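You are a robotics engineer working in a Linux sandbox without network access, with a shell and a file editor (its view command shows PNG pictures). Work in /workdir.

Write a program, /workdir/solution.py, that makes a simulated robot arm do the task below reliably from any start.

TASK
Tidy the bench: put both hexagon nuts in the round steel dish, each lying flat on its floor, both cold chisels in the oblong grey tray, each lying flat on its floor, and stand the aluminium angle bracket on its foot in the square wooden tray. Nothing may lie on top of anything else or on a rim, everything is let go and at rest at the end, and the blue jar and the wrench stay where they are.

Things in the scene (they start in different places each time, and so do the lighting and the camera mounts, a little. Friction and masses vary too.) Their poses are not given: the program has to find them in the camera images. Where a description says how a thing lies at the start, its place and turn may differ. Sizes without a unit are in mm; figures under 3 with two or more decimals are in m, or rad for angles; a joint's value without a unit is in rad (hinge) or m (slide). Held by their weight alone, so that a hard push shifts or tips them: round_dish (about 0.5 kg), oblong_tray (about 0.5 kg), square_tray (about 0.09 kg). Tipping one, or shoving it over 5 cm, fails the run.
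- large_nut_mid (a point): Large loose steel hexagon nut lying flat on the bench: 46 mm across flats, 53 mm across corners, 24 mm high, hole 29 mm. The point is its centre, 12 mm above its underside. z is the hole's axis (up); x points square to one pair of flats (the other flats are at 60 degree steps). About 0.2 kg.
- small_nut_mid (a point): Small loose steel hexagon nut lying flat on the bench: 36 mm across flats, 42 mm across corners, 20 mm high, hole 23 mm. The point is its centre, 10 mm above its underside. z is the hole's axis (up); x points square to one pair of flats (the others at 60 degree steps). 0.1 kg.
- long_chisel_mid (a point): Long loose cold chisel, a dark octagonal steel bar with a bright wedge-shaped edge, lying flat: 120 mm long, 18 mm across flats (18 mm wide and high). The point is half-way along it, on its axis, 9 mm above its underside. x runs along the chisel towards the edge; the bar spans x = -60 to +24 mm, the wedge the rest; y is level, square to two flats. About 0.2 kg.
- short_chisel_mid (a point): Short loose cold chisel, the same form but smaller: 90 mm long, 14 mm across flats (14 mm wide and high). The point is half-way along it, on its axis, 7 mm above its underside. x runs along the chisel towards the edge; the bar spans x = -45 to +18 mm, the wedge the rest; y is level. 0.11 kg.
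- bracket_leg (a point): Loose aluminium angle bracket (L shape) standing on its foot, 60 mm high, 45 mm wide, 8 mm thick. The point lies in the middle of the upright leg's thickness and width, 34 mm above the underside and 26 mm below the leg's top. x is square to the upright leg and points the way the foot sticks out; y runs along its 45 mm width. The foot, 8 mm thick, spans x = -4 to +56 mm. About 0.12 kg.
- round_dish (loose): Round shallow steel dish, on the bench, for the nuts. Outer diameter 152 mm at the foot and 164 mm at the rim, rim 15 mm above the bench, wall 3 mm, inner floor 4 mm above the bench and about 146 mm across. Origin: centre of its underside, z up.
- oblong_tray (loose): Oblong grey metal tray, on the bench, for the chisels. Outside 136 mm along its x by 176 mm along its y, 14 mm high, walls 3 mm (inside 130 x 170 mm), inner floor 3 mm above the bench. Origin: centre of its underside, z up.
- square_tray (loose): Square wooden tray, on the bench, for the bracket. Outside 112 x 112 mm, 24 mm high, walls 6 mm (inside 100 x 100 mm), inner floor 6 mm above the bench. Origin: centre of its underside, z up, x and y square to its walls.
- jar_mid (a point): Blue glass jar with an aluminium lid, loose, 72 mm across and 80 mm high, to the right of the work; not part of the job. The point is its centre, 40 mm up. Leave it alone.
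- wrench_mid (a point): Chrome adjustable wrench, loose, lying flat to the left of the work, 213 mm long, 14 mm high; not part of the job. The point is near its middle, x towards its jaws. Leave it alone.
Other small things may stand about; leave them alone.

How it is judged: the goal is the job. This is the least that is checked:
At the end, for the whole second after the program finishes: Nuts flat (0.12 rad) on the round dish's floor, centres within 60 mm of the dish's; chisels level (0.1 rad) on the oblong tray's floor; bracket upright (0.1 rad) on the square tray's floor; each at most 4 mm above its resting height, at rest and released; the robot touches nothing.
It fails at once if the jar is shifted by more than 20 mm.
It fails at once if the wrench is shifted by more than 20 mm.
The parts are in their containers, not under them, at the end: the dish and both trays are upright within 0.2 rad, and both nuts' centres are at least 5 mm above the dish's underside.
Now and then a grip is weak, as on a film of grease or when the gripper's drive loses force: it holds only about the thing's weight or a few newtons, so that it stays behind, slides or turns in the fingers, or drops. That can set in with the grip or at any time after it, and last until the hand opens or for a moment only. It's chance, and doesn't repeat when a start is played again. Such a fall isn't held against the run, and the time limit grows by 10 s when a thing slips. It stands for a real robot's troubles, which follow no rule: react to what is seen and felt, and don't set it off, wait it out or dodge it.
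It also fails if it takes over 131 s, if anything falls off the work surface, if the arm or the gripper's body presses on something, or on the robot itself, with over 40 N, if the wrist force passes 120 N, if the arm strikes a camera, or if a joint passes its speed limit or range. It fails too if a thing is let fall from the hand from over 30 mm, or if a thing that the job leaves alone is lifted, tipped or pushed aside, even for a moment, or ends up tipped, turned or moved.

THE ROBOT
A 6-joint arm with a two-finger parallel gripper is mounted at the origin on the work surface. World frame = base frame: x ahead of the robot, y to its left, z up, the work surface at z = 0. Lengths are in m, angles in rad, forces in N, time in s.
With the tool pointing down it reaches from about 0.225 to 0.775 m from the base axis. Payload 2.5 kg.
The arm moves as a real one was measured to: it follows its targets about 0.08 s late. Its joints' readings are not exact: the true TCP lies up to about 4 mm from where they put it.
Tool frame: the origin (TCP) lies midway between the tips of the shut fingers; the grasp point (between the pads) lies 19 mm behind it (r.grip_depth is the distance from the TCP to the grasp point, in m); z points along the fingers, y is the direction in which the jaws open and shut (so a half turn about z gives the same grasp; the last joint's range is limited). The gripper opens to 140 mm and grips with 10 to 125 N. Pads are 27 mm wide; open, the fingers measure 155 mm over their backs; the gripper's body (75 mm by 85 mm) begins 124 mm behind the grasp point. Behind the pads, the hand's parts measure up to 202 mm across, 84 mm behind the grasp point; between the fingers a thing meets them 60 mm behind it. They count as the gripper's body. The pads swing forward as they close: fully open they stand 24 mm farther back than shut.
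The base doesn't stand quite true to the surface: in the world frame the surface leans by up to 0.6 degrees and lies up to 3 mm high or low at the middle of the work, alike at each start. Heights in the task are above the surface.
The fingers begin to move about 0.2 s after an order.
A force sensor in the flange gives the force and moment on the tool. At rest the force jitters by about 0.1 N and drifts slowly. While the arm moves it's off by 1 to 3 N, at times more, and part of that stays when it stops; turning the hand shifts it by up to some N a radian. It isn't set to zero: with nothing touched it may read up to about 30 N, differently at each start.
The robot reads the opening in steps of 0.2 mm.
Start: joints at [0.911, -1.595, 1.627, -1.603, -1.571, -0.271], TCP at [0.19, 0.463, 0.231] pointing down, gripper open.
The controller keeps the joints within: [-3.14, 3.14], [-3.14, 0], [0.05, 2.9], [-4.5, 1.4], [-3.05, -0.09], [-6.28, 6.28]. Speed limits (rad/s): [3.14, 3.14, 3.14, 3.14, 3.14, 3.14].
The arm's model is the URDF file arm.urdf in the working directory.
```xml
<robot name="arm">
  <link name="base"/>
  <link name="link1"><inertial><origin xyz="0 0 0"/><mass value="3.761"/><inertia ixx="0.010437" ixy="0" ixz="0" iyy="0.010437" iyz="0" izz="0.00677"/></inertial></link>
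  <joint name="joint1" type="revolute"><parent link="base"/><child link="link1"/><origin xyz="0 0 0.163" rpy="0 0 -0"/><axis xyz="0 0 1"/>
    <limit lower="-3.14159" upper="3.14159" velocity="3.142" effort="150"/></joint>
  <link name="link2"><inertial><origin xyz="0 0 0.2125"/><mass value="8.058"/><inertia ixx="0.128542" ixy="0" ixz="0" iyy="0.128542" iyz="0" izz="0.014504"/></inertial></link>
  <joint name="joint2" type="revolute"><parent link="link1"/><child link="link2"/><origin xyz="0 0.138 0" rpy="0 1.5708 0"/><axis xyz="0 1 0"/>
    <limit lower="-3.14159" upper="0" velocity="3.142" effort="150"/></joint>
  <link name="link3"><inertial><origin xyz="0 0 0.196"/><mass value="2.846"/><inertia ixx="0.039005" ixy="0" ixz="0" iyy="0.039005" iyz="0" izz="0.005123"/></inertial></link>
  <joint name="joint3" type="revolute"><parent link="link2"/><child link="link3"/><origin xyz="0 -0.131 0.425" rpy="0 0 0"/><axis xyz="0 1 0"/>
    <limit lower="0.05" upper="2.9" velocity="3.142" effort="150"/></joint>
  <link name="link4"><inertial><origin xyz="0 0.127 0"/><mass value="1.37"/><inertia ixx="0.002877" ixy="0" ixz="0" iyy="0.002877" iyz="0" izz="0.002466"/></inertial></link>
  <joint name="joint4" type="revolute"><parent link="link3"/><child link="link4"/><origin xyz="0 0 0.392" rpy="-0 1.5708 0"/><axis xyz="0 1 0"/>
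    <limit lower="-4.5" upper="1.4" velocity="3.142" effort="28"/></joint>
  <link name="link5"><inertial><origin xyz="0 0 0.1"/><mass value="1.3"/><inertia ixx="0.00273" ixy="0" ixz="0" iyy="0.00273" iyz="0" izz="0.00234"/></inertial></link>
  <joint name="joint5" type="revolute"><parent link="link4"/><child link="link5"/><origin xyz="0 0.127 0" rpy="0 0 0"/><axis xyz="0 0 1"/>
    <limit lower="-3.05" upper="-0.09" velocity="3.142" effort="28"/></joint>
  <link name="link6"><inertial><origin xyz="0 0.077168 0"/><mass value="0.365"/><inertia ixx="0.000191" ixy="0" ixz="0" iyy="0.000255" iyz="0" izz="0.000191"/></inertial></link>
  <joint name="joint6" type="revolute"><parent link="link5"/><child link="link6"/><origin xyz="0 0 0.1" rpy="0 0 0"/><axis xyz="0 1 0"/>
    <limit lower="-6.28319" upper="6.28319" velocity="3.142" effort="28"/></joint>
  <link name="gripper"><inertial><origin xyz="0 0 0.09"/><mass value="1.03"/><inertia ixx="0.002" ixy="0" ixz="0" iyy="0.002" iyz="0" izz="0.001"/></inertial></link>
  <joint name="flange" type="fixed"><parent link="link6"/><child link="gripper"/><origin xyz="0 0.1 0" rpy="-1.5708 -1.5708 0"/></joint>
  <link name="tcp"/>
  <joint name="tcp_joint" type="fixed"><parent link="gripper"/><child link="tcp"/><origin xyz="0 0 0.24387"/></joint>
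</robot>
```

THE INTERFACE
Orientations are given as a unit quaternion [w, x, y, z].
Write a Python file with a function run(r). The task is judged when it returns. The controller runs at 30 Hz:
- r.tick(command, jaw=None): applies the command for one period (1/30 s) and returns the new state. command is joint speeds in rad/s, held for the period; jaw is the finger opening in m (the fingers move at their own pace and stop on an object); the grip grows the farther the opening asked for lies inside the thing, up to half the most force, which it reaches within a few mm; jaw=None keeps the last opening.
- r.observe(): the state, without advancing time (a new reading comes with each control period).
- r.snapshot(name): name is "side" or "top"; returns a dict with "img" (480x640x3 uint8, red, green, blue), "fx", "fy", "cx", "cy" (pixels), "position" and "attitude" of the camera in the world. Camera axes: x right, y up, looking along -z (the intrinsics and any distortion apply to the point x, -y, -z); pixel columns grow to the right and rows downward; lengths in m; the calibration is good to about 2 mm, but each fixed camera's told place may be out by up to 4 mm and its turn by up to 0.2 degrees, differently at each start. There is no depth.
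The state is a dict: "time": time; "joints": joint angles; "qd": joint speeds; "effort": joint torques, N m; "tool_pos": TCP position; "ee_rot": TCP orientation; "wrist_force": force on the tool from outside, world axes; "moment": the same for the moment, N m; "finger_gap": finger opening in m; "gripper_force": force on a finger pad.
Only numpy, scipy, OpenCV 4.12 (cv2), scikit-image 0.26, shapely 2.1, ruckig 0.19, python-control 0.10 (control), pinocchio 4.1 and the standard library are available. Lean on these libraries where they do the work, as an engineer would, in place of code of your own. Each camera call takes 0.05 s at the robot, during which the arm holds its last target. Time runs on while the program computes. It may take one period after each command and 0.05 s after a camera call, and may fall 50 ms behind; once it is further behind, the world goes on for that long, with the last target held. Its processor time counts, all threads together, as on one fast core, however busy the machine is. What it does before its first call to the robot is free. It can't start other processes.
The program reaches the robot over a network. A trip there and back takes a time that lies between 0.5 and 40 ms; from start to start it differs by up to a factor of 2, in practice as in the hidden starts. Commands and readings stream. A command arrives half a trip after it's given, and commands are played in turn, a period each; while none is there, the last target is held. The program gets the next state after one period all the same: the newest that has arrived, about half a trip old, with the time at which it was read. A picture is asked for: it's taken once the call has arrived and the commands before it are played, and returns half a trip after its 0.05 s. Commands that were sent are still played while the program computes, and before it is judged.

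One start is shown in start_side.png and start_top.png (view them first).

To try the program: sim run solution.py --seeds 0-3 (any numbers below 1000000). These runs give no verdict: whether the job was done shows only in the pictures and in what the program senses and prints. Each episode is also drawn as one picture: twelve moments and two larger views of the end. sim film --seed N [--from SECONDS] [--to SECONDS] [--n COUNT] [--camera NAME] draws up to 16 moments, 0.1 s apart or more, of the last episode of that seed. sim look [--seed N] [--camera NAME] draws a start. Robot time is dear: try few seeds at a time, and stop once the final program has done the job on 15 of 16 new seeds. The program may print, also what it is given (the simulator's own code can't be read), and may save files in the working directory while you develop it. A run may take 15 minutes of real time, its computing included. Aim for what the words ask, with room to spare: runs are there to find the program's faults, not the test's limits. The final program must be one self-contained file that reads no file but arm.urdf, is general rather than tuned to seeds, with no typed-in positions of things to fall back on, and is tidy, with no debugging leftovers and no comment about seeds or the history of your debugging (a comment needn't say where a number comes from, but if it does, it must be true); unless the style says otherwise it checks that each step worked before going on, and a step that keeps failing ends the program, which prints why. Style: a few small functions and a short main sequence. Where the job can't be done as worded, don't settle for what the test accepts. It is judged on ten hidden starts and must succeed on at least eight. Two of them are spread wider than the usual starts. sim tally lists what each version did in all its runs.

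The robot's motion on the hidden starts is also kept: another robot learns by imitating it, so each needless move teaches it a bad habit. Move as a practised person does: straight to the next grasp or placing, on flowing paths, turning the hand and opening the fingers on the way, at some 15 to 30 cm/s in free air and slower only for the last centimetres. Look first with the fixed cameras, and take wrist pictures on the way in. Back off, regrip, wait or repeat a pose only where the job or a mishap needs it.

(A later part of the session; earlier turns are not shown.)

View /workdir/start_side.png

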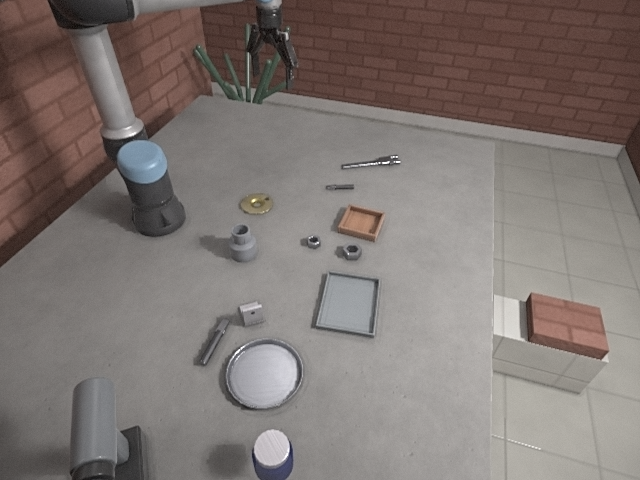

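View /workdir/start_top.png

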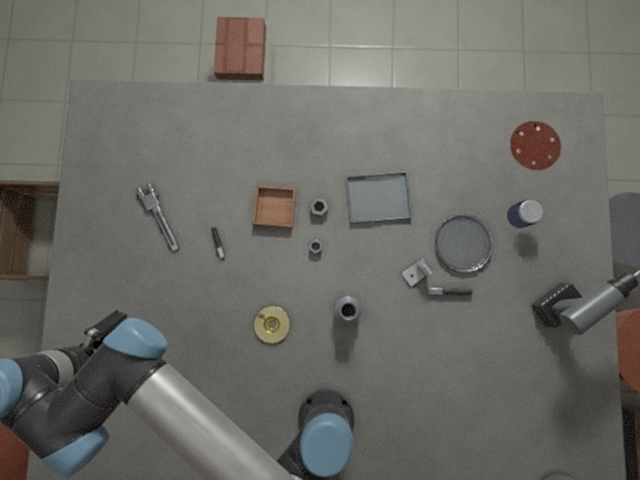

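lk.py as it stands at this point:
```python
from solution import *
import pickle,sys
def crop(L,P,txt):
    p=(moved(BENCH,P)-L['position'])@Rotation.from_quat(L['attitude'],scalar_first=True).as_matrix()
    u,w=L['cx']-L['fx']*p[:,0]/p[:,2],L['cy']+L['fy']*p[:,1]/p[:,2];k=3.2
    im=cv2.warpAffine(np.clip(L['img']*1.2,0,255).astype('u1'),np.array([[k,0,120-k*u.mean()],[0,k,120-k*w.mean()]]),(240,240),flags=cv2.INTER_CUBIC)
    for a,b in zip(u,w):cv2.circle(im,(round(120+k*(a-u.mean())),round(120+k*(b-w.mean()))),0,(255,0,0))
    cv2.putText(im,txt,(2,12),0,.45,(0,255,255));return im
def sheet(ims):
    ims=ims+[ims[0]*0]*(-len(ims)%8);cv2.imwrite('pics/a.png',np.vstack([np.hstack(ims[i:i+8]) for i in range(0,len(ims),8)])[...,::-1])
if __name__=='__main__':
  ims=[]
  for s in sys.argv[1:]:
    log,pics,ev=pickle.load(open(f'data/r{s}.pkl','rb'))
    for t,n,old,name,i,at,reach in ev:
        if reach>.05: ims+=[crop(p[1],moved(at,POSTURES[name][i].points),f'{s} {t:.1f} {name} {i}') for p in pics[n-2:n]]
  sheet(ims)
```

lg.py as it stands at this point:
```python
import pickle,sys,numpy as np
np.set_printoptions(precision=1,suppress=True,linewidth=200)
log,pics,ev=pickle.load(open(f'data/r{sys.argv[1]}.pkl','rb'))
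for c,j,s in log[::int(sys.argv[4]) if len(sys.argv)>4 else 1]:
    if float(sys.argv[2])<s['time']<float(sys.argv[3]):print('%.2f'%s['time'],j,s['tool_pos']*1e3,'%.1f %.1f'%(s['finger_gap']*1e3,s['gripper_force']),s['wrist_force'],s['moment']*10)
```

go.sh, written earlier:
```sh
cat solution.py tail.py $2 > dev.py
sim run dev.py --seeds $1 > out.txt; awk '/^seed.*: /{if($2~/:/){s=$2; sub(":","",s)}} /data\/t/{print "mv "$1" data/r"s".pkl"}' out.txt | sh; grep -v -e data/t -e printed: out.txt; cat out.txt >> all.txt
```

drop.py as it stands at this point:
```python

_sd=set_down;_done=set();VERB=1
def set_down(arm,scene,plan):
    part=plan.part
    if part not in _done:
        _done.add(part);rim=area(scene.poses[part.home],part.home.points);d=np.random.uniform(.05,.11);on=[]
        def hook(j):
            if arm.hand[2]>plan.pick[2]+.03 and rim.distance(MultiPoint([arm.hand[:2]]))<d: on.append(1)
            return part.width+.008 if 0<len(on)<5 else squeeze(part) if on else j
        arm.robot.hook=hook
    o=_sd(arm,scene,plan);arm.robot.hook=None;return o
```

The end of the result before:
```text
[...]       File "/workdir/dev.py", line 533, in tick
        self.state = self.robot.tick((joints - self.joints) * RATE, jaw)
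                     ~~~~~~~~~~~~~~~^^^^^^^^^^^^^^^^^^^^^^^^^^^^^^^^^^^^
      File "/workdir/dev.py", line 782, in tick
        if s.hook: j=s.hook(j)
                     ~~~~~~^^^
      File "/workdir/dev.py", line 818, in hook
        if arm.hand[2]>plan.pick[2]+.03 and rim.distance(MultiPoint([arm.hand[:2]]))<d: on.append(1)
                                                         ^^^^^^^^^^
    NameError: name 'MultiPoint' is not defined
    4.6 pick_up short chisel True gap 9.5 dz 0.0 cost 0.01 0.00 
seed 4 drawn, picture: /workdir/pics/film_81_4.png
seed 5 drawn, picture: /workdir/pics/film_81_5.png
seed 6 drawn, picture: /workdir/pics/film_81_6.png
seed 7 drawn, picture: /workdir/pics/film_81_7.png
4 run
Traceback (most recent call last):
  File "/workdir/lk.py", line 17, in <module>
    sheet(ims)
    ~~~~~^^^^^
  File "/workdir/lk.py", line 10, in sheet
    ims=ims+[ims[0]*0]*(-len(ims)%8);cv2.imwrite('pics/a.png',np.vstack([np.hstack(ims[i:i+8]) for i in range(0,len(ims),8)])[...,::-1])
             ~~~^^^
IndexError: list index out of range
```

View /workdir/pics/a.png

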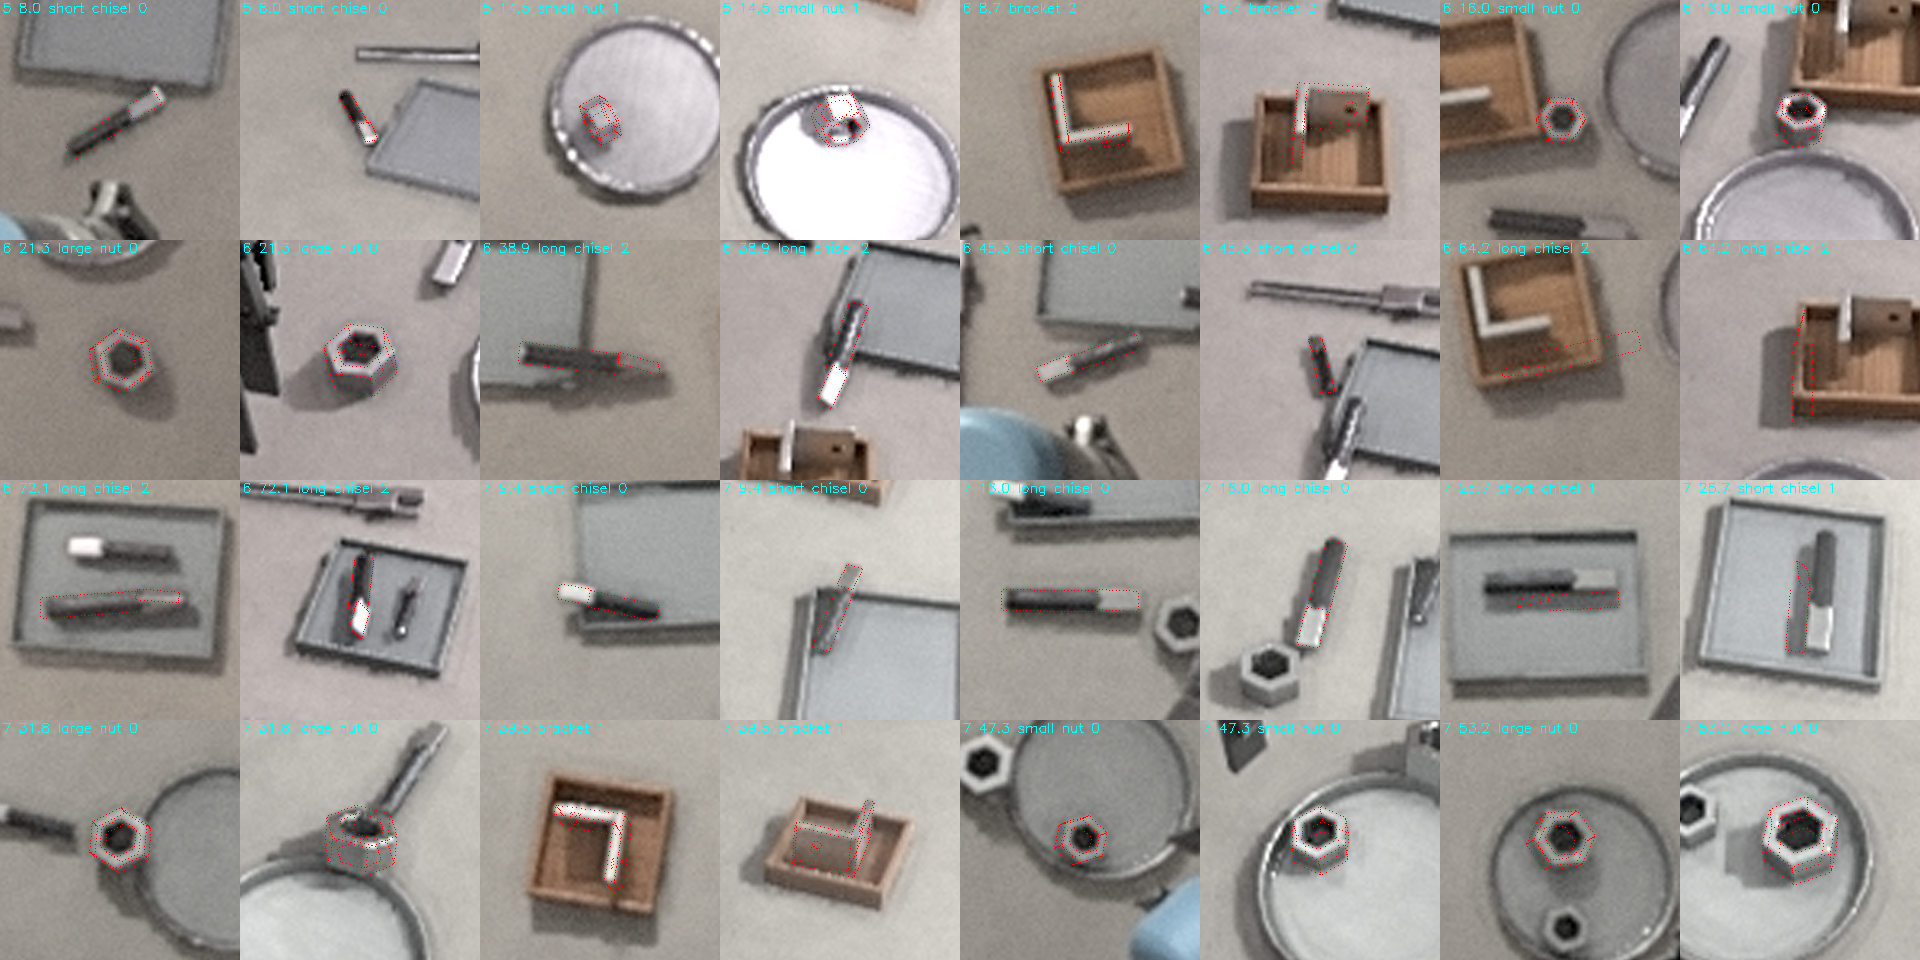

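```bash
cd /workdir; sed -i 's/MultiPoint/shapely.MultiPoint/; s/if part not in _done/if part.name not in _done/; s/_done.add(part)/_done.add(part.name)/' drop.py; sh go.sh 4-7 drop.py | grep -v "Not sure" && python3 lk.py 4 5 6 7
```

```text
seed 4: ran (70.03 s, 6.05 s of it while the program computed)
  peaks (forces smoothed over 0.04 s; joint_speed as a share of its limit): {'wrist_N': 11.98, 'joint_speed': 0.58}
    4.7 pick_up small nut True gap 32.6 dz 0.0 cost 0.00 0.00 
    6.5 set_down small nut False gap 24.0 dz 15.3 cost 0.00 0.00 WEAK
    8.4 find small nut True 0 [0.95 0.35] [-38  63] z0 tilt0.00 OUT
    10.8 pick_up small nut True gap 32.6 dz 0.0 cost 0.00 0.00 
    13.3 set_down small nut False gap 48.0 dz -4.1 cost 0.00 0.00 WEAK
    15.2 find small nut True 0 [0.77 0.39] [ 2 -1] z4 tilt0.00 home
    17.4 pick_up short chisel True gap 9.7 dz 0.0 cost 0.01 0.00 
    19.5 set_down short chisel False gap 2.0 dz 21.8 cost 0.01 0.00 WEAK
    21.8 find short chisel True 0 [1.05 0.64 0.81 0.74] [-31  13] z0 tilt0.00 OUT
    25.3 pick_up bracket True gap 6.1 dz 0.0 cost 0.03 0.00 
    26.7 set_down bracket False gap 0.0 dz 29.5 cost 0.03 0.00 WEAK
    28.7 find bracket True 0 [1.14 0.44 0.41 0.73] [-30  26] z0 tilt0.00 OUT
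    32.3 pick_up large nut True gap 43.1 dz 0.0 cost 0.00 0.00 
    35.2 set_down large nut False gap 34.0 dz 41.8 cost 0.00 0.00 WEAK
    37.3 find large nut True 0 [1.09 0.44] [   0 -100] z0 tilt0.00 OUT
    40.1 pick_up long chisel True gap 14.0 dz 0.0 cost 0.03 0.00 
    42.1 set_down long chisel False gap 5.9 dz 15.3 cost 0.03 0.00 WEAK
    44.4 find long chisel True 0 [1.32 0.9  0.79 0.93] [49 -7] z3 tilt0.00 home
    48.1 pick_up bracket True gap 6.1 dz 0.0 cost 0.05 0.00 
    50.4 set_down bracket True gap 20.0 dz 0.1 cost 0.05 0.00 
    53.5 pick_up large nut True gap 43.1 dz 0.0 cost 0.08 0.00 
    54.5 set_down large nut False gap 34.0 dz 36.0 cost 0.08 0.00 WEAK
    56.2 find large nut True 0 [1.1  0.25] [-2 -8] z0 tilt0.00 OUT
    59.0 pick_up large nut True gap 43.1 dz 0.0 cost 0.14 0.00 
    61.2 set_down large nut True gap 58.0 dz 0.6 cost 0.14 0.00 
    63.6 pick_up short chisel True gap 9.5 dz 0.0 cost 1.68 0.02 
    65.7 set_down short chisel True gap 26.1 dz 0.4 cost 1.68 0.02 
    small nut [0 1] 0.79 ; short chisel [0 0] 1.20 ; bracket [ 0 -4] 1.19 ; long chisel [0 0] 1.36 ; large nut [ 0 -2] 0.89 ; Done: all five parts are seen in their containers.
seed 5: ran (34.43 s, 5.01 s of it while the program computed)
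  peaks (forces smoothed over 0.04 s; joint_speed as a share of its limit): {'wrist_N': 39.97, 'joint_speed': 0.51}
    4.4 pick_up short chisel True gap 9.7 dz 0.0 cost 0.03 0.00 
    5.9 set_down short chisel False gap 2.0 dz 33.5 cost 0.03 0.00 WEAK
    7.9 find short chisel True 0 [1.09 0.98 0.94 0.98] [-25   2] z0 tilt0.00 OUT
    11.8 pick_up small nut True gap 32.8 dz 0.0 cost 0.01 0.00 
    13.9 set_down small nut False gap 24.0 dz 20.2 cost 0.01 0.00 WEAK
    15.8 find small nut True 0 [1.05 0.41] [-48  32] z0 tilt0.00 OUT
    18.2 pick_up large nut True gap 43.1 dz 0.0 cost 0.00 0.00 
    19.8 set_down large nut False gap 34.0 dz 19.3 cost 0.00 0.00 WEAK
    21.7 find large nut True 0 [1.16 0.47] [40 -8] z4 tilt0.00 home
    24.7 pick_up bracket True gap 6.1 dz 0.0 cost 0.02 0.00 
    27.7 set_down bracket False gap 4.4 dz 20.6 cost 0.02 0.00 WEAK
    29.9 find bracket False 0 [0.25 0.25 0.25 0.25] [0 0] z27 tilt0.00 OUT
    32.1 find bracket False 0 [0.32 0.23 0.26 0.37] [0 0] z27 tilt0.00 OUT
    Stopped: the bracket is lost.
seed 6: ran (78.73 s, 8.72 s of it while the program computed)
  peaks (forces smoothed over 0.04 s; joint_speed as a share of its limit): {'wrist_N': 18.32, 'joint_speed': 0.53}
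    5.5 pick_up bracket True gap 6.1 dz 0.0 cost 0.02 0.00 
    7.2 set_down bracket False gap 0.0 dz 30.7 cost 0.02 0.00 WEAK
    9.5 find bracket True 1 [0.3  0.94 0.69 0.31] [-29   6] z0 tilt0.00 OUT
    13.2 pick_up bracket True gap 5.0 dz 0.0 cost 0.01 1.64 
    17.2 set_down bracket True gap 20.0 dz -1.7 cost 0.01 1.64 
    19.9 find bracket True 0 [1.21 0.54 0.55 0.85] [  9 -21] z6 tilt0.00 home
    23.1 pick_up small nut True gap 32.6 dz 0.0 cost 0.01 0.00 
    25.8 set_down small nut False gap 24.0 dz 21.8 cost 0.01 0.00 WEAK
    27.9 find small nut True 0 [1.08 0.53] [ -3 -11] z4 tilt0.00 home
    30.5 pick_up large nut True gap 43.2 dz 0.0 cost 0.00 0.00 
    32.1 set_down large nut False gap 34.0 dz 40.0 cost 0.00 0.00 WEAK
    34.1 find large nut True 0 [0.85 0.32] [-40  -4] z9 tilt0.31 OUT
    37.1 pick_up large nut True gap 43.1 dz 0.0 cost 0.13 0.00 
    39.5 set_down large nut False gap 58.0 dz 8.3 cost 0.13 0.00 
    41.3 find large nut True 0 [1.16 0.45] [ 1 -1] z4 tilt0.00 home
    44.4 pick_up long chisel True gap 14.0 dz 0.0 cost 0.05 0.00 
    46.8 set_down long chisel False gap 5.9 dz 68.6 cost 0.05 0.00 WEAK
    48.8 find long chisel True 0 [1.04 0.81 0.71 0.93] [ -5 -54] z9 tilt0.16 OUT
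    52.2 pick_up short chisel True gap 9.5 dz 0.0 cost 0.03 0.00 
    54.0 set_down short chisel False gap 2.0 dz 33.5 cost 0.03 0.00 WEAK
    56.1 find short chisel True 2 [0.86 0.69 0.94 0.86] [-28  16] z6 tilt0.27 OUT
    59.6 pick_up long chisel True gap 13.7 dz 0.0 cost 0.03 0.00 
    61.4 set_down long chisel False gap 30.0 dz 9.5 cost 0.03 0.00 
    63.4 find long chisel True 0 [1.3  0.8  0.82 0.87] [3 5] z3 tilt0.00 home
    67.0 pick_up short chisel False gap 38.1 dz 0.0 cost 0.63 0.04 
    69.0 find short chisel True 0 [0.87 0.69 0.79 0.79] [-4  0] z0 tilt0.00 OUT
    72.0 pick_up short chisel True gap 9.5 dz 0.0 cost 0.59 0.04 
    74.3 set_down short chisel True gap 26.1 dz 0.3 cost 0.59 0.04 
    bracket [0 0] 1.22 ; small nut [0 0] 1.07 ; large nut [0 0] 1.15 ; long chisel [0 0] 1.27 ; short chisel [ 3 -2] 1.18 ; Done: all five parts are seen in their containers.
seed 7: ran (83.82 s, 8.8 s of it while the program computed)
  peaks (forces smoothed over 0.04 s; joint_speed as a share of its limit): {'wrist_N': 29.81, 'joint_speed': 0.56}
    4.8 pick_up short chisel True gap 9.5 dz 0.0 cost 0.01 0.00 
    7.3 set_down short chisel False gap 2.0 dz 43.5 cost 0.01 0.00 WEAK
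    9.2 find short chisel True 3 [0.8  0.88 0.84 0.97] [ 0 26] z0 tilt0.00 OUT
    12.3 pick_up long chisel True gap 14.0 dz 0.0 cost 0.01 0.00 
    14.0 set_down long chisel False gap 5.9 dz 21.8 cost 0.01 0.00 WEAK
    16.1 find long chisel True 3 [0.81 0.9  0.86 0.92] [-21  22] z0 tilt0.00 OUT
    19.1 pick_up large nut True gap 43.1 dz 0.0 cost 0.00 0.00 
    20.8 set_down large nut False gap 34.0 dz 16.9 cost 0.00 0.00 WEAK
    22.6 find large nut True 0 [1.02 0.35] [ 3 35] z13 tilt0.38 OUT
    25.6 pick_up bracket True gap 6.1 dz 0.0 cost 0.01 0.00 
    28.4 set_down bracket False gap 0.0 dz 21.8 cost 0.01 0.00 WEAK
    30.7 find bracket True 2 [0.67 0.75 0.94 0.66] [ -5 -38] z0 tilt0.00 OUT
    33.8 pick_up small nut True gap 32.8 dz 0.0 cost 0.00 0.00 
    36.8 set_down small nut False gap 24.0 dz 36.5 cost 0.00 0.00 WEAK
    38.7 find small nut True 0 [1.05 0.58] [ 25 118] z0 tilt0.00 OUT
    41.8 pick_up small nut True gap 32.9 dz 0.0 cost 0.01 0.00 
    44.4 set_down small nut True gap 48.0 dz 0.6 cost 0.01 0.00 
    48.1 pick_up bracket True gap 5.0 dz 0.0 cost 0.00 1.64 
    52.1 set_down bracket True gap 20.0 dz 2.9 cost 0.00 1.64 
    54.9 find bracket True 0 [1.07 0.38 0.36 0.76] [ -7 -28] z6 tilt0.00 home
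    59.6 pick_up large nut True gap 44.5 dz 0.0 cost 0.32 0.00 
    61.5 set_down large nut False gap 58.0 dz 11.0 cost 0.32 0.00 
    63.4 find large nut True 0 [1.31 0.4 ] [-5  0] z4 tilt0.00 home
    66.4 pick_up short chisel False gap 38.1 dz 9.2 cost 0.91 0.00 
    68.3 find short chisel True 3 [0.79 0.86 0.84 0.96] [4 2] z0 tilt0.00 OUT
    71.0 pick_up short chisel False gap 38.1 dz 9.1 cost 0.98 0.00 
    73.1 find short chisel True 3 [0.79 0.86 0.84 0.96] [0 0] z0 tilt0.00 OUT
    75.6 pick_up short chisel False gap 38.1 dz 9.1 cost 0.94 0.00 
    77.6 find short chisel True 3 [0.8  0.86 0.84 0.96] [0 0] z0 tilt0.00 OUT
    80.0 pick_up short chisel False gap 38.1 dz 9.1 cost 0.98 0.00 
    82.0 find short chisel True 3 [0.79 0.86 0.84 0.96] [0 0] z0 tilt0.00 OUT
    Stopped: the short chisel is not in the oblong tray after 5 tries.
seed 4 drawn, picture: /workdir/pics/film_85_4.png
seed 5 drawn, picture: /workdir/pics/film_85_5.png
seed 6 drawn, picture: /workdir/pics/film_85_6.png
seed 7 drawn, picture: /workdir/pics/film_85_7.png
4 run
```

View /workdir/pics/a.png

View /workdir/pics/film_85_5.png

```bash
cd /workdir; python3 lg.py 4 10.8 13.1 2; python3 lg.py 5 26.8 28.3 2
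```

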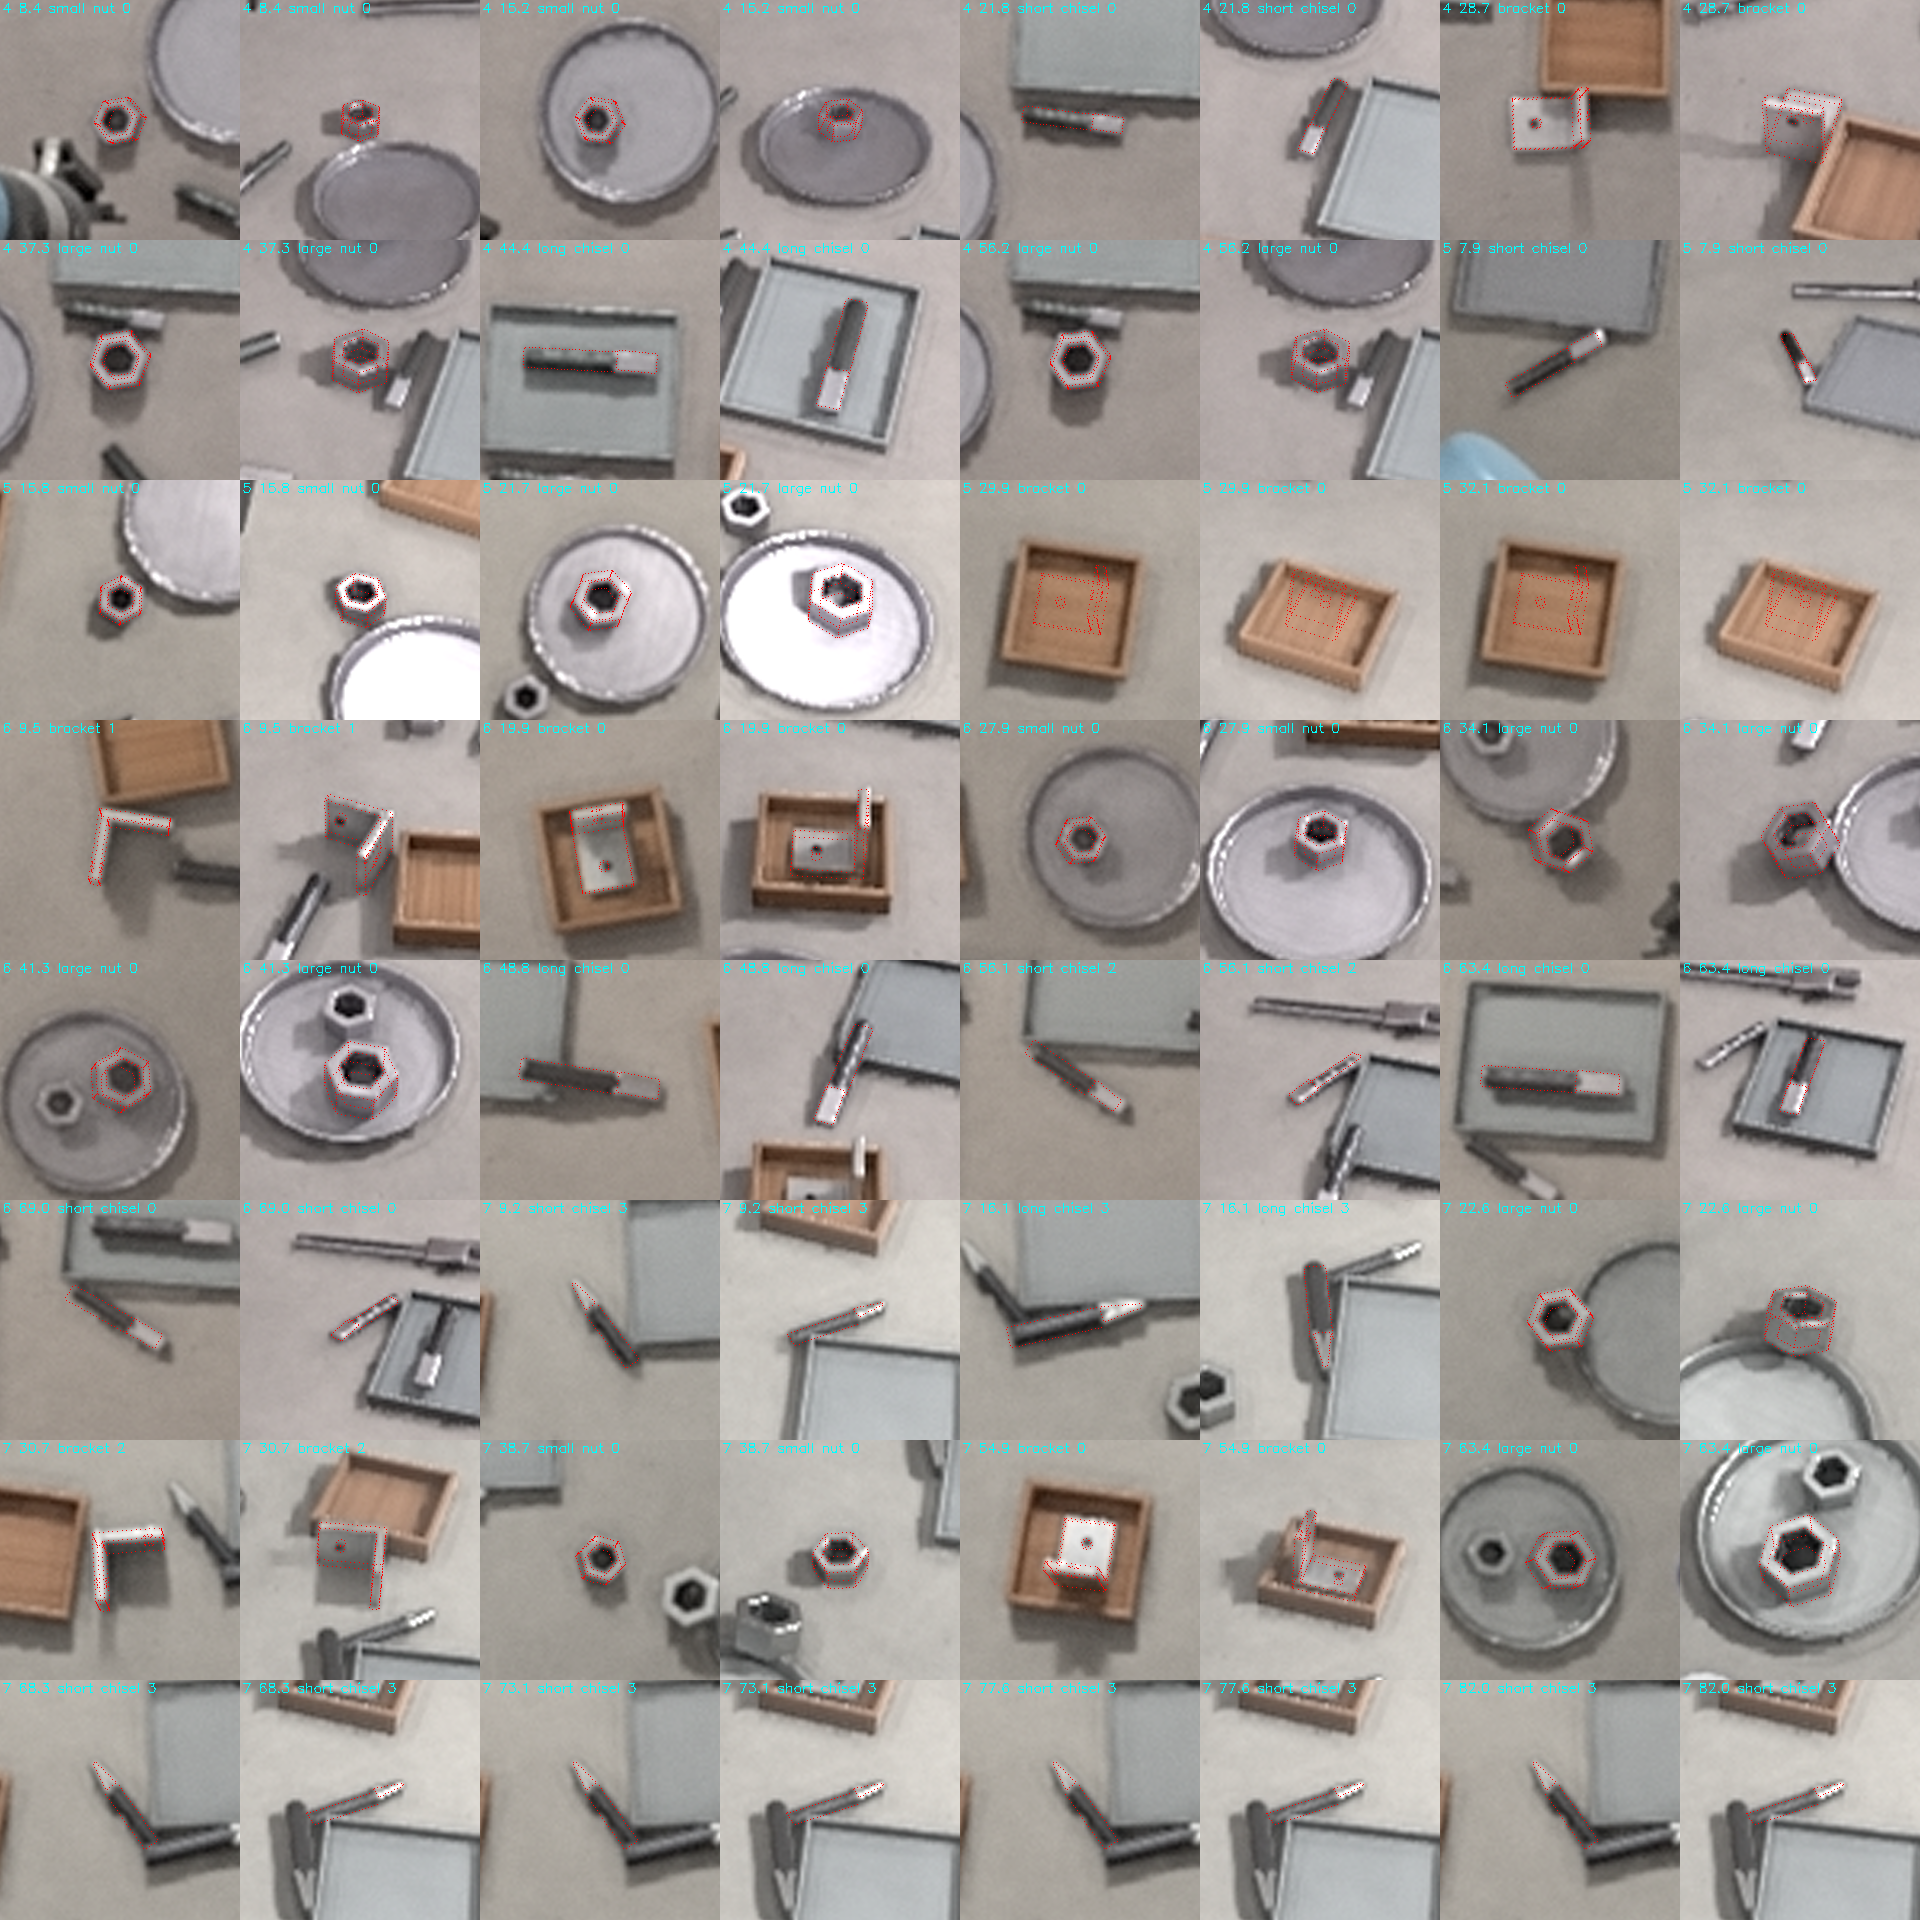

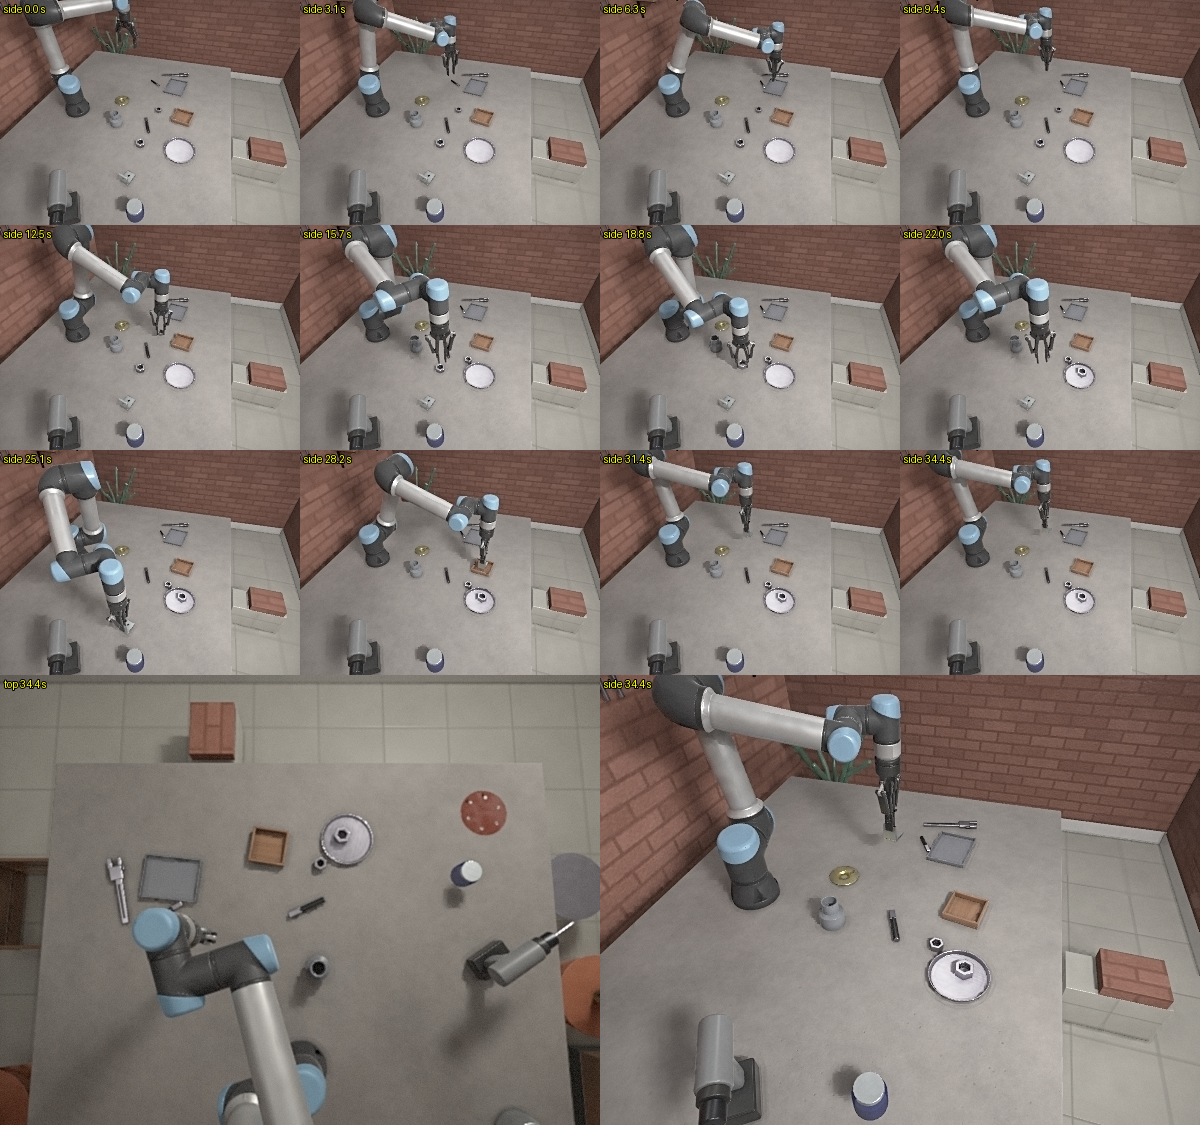

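```text
10.81 0.024000000000000004 [488.9 283.8   0.6] 32.6 62.8 [-5.8 -1.7  3.5] [-0.1  3.1 -0.5]
10.88 None [488.9 283.8   0.6] 32.6 62.8 [-5.5 -1.5  3.1] [ 0.1  2.5 -0.6]
10.94 None [488.9 283.8   0.6] 32.6 62.5 [-4.7 -1.2 -0.9] [ 0.6 -0.  -0.5]
11.01 None [488.5 283.6   1. ] 34.3 31.0 [-5.5 -1.3 -3.1] [-0.1  1.7 -0.7]
11.07 None [488.3 283.6   3. ] 34.6 25.6 [-5.  -1.1 -3.5] [-0.1  1.7 -0.6]
11.14 None [488.3 283.5   7.1] 34.6 25.2 [-4.7 -1.4 -3.7] [ 0.1  1.9 -0.5]
11.21 None [488.7 283.1  13.4] 34.6 25.2 [-5.8 -1.2 -3.7] [ 0.7  2.2 -0.6]
11.28 None [489.9 281.4  20.9] 34.6 25.2 [-6.  -0.6 -2.7] [ 1.2  2.4 -0.6]
11.34 None [492.6 277.3  28.3] 34.6 25.2 [-6.9 -0.  -2.9] [ 1.7  2.7 -0.5]
11.41 None [497.3 270.1  34.2] 34.6 25.2 [-6.3  0.6 -3.1] [ 1.7  3.1 -0.4]
11.47 None [503.8 259.6  38. ] 34.6 25.2 [-5.1  0.8 -3.1] [ 1.3  2.7 -0.5]
11.54 None [511.7 246.9  39.5] 34.6 25.2 [-6.2  0.3 -3.3] [ 0.2  1.9 -0.5]
11.61 None [519.7 233.8  39.1] 34.6 25.2 [-5.8 -1.1 -2.4] [-0.7  1.5 -0.7]
11.68 None [526.6 222.4  37.2] 34.6 25.2 [-4.3 -2.1 -2.6] [-1.5  0.6 -0.5]
11.74 None [531.6 214.1  34.1] 34.6 25.2 [-5.4 -1.2 -2.4] [-1.7  1.2 -0.6]
11.81 None [534.7 209.   30.3] 34.6 25.2 [-4.9 -1.8 -1.9] [-1.4  0.9 -0.6]
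11.88 None [536.1 206.6  26.2] 34.6 25.2 [-6.3 -2.1 -2.1] [-0.9  1.4 -0.7]
11.94 None [536.5 205.8  22.3] 34.6 25.2 [-5.5 -1.5 -2. ] [-0.2  1.6 -0.7]
12.01 None [536.6 205.6  18.8] 34.6 25.2 [-5.5 -1.6 -2.3] [-0.2  1.8 -0.7]
12.07 None [536.6 205.6  15.8] 34.6 25.2 [-5.6 -1.  -2.4] [-0.1  1.7 -0.4]
12.14 None [536.5 205.6  12.9] 34.6 25.2 [-5.6 -1.2 -2.5] [-0.   1.8 -0.8]
12.21 None [536.5 205.6  10.6] 34.6 25.2 [-6.1 -1.  -2.6] [-0.   1.9 -0.7]
12.28 None [536.5 205.6   8.8] 34.6 25.2 [-5.4 -1.  -2.5] [-0.   1.9 -0.7]
12.34 None [536.5 205.6   7.4] 34.6 25.2 [-5.5 -0.8 -2. ] [-0.1  1.7 -0.7]
12.41 None [536.5 205.6   6.4] 34.6 25.2 [-5.7 -1.  -2. ] [ 0.2  1.7 -0.6]
12.47 None [536.6 205.6   5.6] 34.6 25.2 [-5.6 -1.1 -2.3] [-0.1  1.7 -0.8]
12.54 None [536.6 205.6   4.8] 34.8 24.8 [-5.9 -1.6  1.1] [-0.6  3.9 -0.4]
12.61 None [536.7 205.6   4.2] 34.8 25.0 [-6.5 -0.8  1.4] [-0.2  4.9 -0.5]
12.68 None [536.8 205.6   3.5] 34.8 25.4 [-6.3 -0.8  1.6] [ 0.2  5.  -0.6]
12.74 None [536.7 205.6   2.7] 34.8 25.3 [-6.7 -1.1  1.5] [-0.1  5.  -0.7]
12.81 None [536.8 205.6   2. ] 34.8 25.2 [-6.4 -1.4  1.7] [-0.1  4.9 -0.7]
12.88 None [536.8 205.6   1.2] 34.8 25.2 [-6.5 -1.1  1.6] [ 0.1  5.  -0.6]
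12.94 None [537.  205.6   0.6] 34.9 27.1 [-7.2 -1.4 10.6] [-0.1  7.8 -0.8]
13.01 0.048 [537.3 205.7   0.7] 35.1 21.4 [-5.1 -1.   2.7] [ 0.5  1.1 -0.6]
13.07 0.048 [536.9 205.6   0.8] 35.1 19.9 [-5.6 -0.9 -0.9] [ 0.1  2.  -0.7]
26.87 0.016 [635.4   4.   70.2] 6.1 63.2 [ 0.5 -9.8 -2.7] [-5.8  0.4 -1.9]
26.93 0 [642.2  21.1  70. ] 6.1 63.2 [ -0.2 -10.3  -1.2] [-5.5  0.3 -1.9]
27.00 0 [648.7  37.3  69.3] 15.6 0.0 [ 0.3 -9.6 -0.9] [-4.7 -0.2 -1.9]
27.07 0 [654.3  51.5  67.7] 16.1 0.0 [  1.5 -10.1  -1.4] [-4.1 -0.8 -1.8]
27.13 0 [658.8  62.4  64.9] 4.4 64.2 [ 2.1 -9.9  1.3] [-8.9 -3.  -1.8]
27.20 0 [661.5  69.8  60.5] 4.4 63.8 [ 0.  -9.  -1.2] [-4.  -0.6 -2. ]
27.27 0 [662.9  73.8  55.6] 4.4 63.9 [-0.2 -8.9 -2. ] [-4.6 -0.1 -2.1]
27.33 0 [663.5  75.3  50.6] 4.4 63.9 [ 0.4 -9.2 -2.1] [-5.4 -0.2 -1.7]
27.40 0 [664.3  75.5  47.3] 4.4 69.7 [-11.3 -10.8  47.6] [-7.1 40.9 -0.6]
27.47 0 [665.4  75.5  47.8] 4.4 65.9 [  0.7 -10.4  15.1] [-4.1  0.5 -1.2]
27.53 0 [664.6  75.6  48.1] 4.4 64.6 [ 0.9 -9.9  2.9] [-3.7 -2.8 -2.4]
27.60 0 [664.4  75.6  48.1] 4.4 64.6 [  1.3 -10.1   3.8] [-3.4 -3.5 -2.3]
27.67 0 [664.4  75.6  48. ] 4.4 64.7 [  1.  -10.2   4.3] [-3.8 -3.8 -2.1]
27.73 0 [664.4  75.5  48. ] 4.4 64.7 [  1.2 -10.3   4.2] [-3.7 -3.9 -2. ]
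27.80 None [664.4  75.6  48. ] 4.4 64.7 [  1.2 -10.1   4.3] [-3.6 -4.  -2.2]
27.87 None [664.3  75.6  48.1] 4.4 64.6 [  0.9 -10.    2.1] [-3.  -2.9 -2. ]
27.93 None [664.   75.6  48.6] 4.4 64.0 [ 0.3 -9.3 -1.3] [-3.6 -0.3 -2. ]
28.00 None [663.6  75.6  50.2] 4.4 63.9 [  0.3 -10.2  -2.9] [-5.6  0.3 -1.6]
28.07 None [663.5  75.6  54.3] 4.4 63.9 [ -1.  -10.2  -2.9] [-5.5  0.4 -1.9]
28.13 None [663.5  75.7  60.9] 4.4 63.9 [ -0.  -10.2  -3. ] [-5.3  0.4 -1.8]
28.20 None [663.5  75.8  69.7] 4.4 63.9 [ 0.7 -9.7 -3. ] [-5.5 -0.  -1.8]
28.27 None [663.1  76.1  79.8] 4.4 63.9 [ 0.6 -9.2 -2.8] [-5.4 -0.6 -1.9]
```

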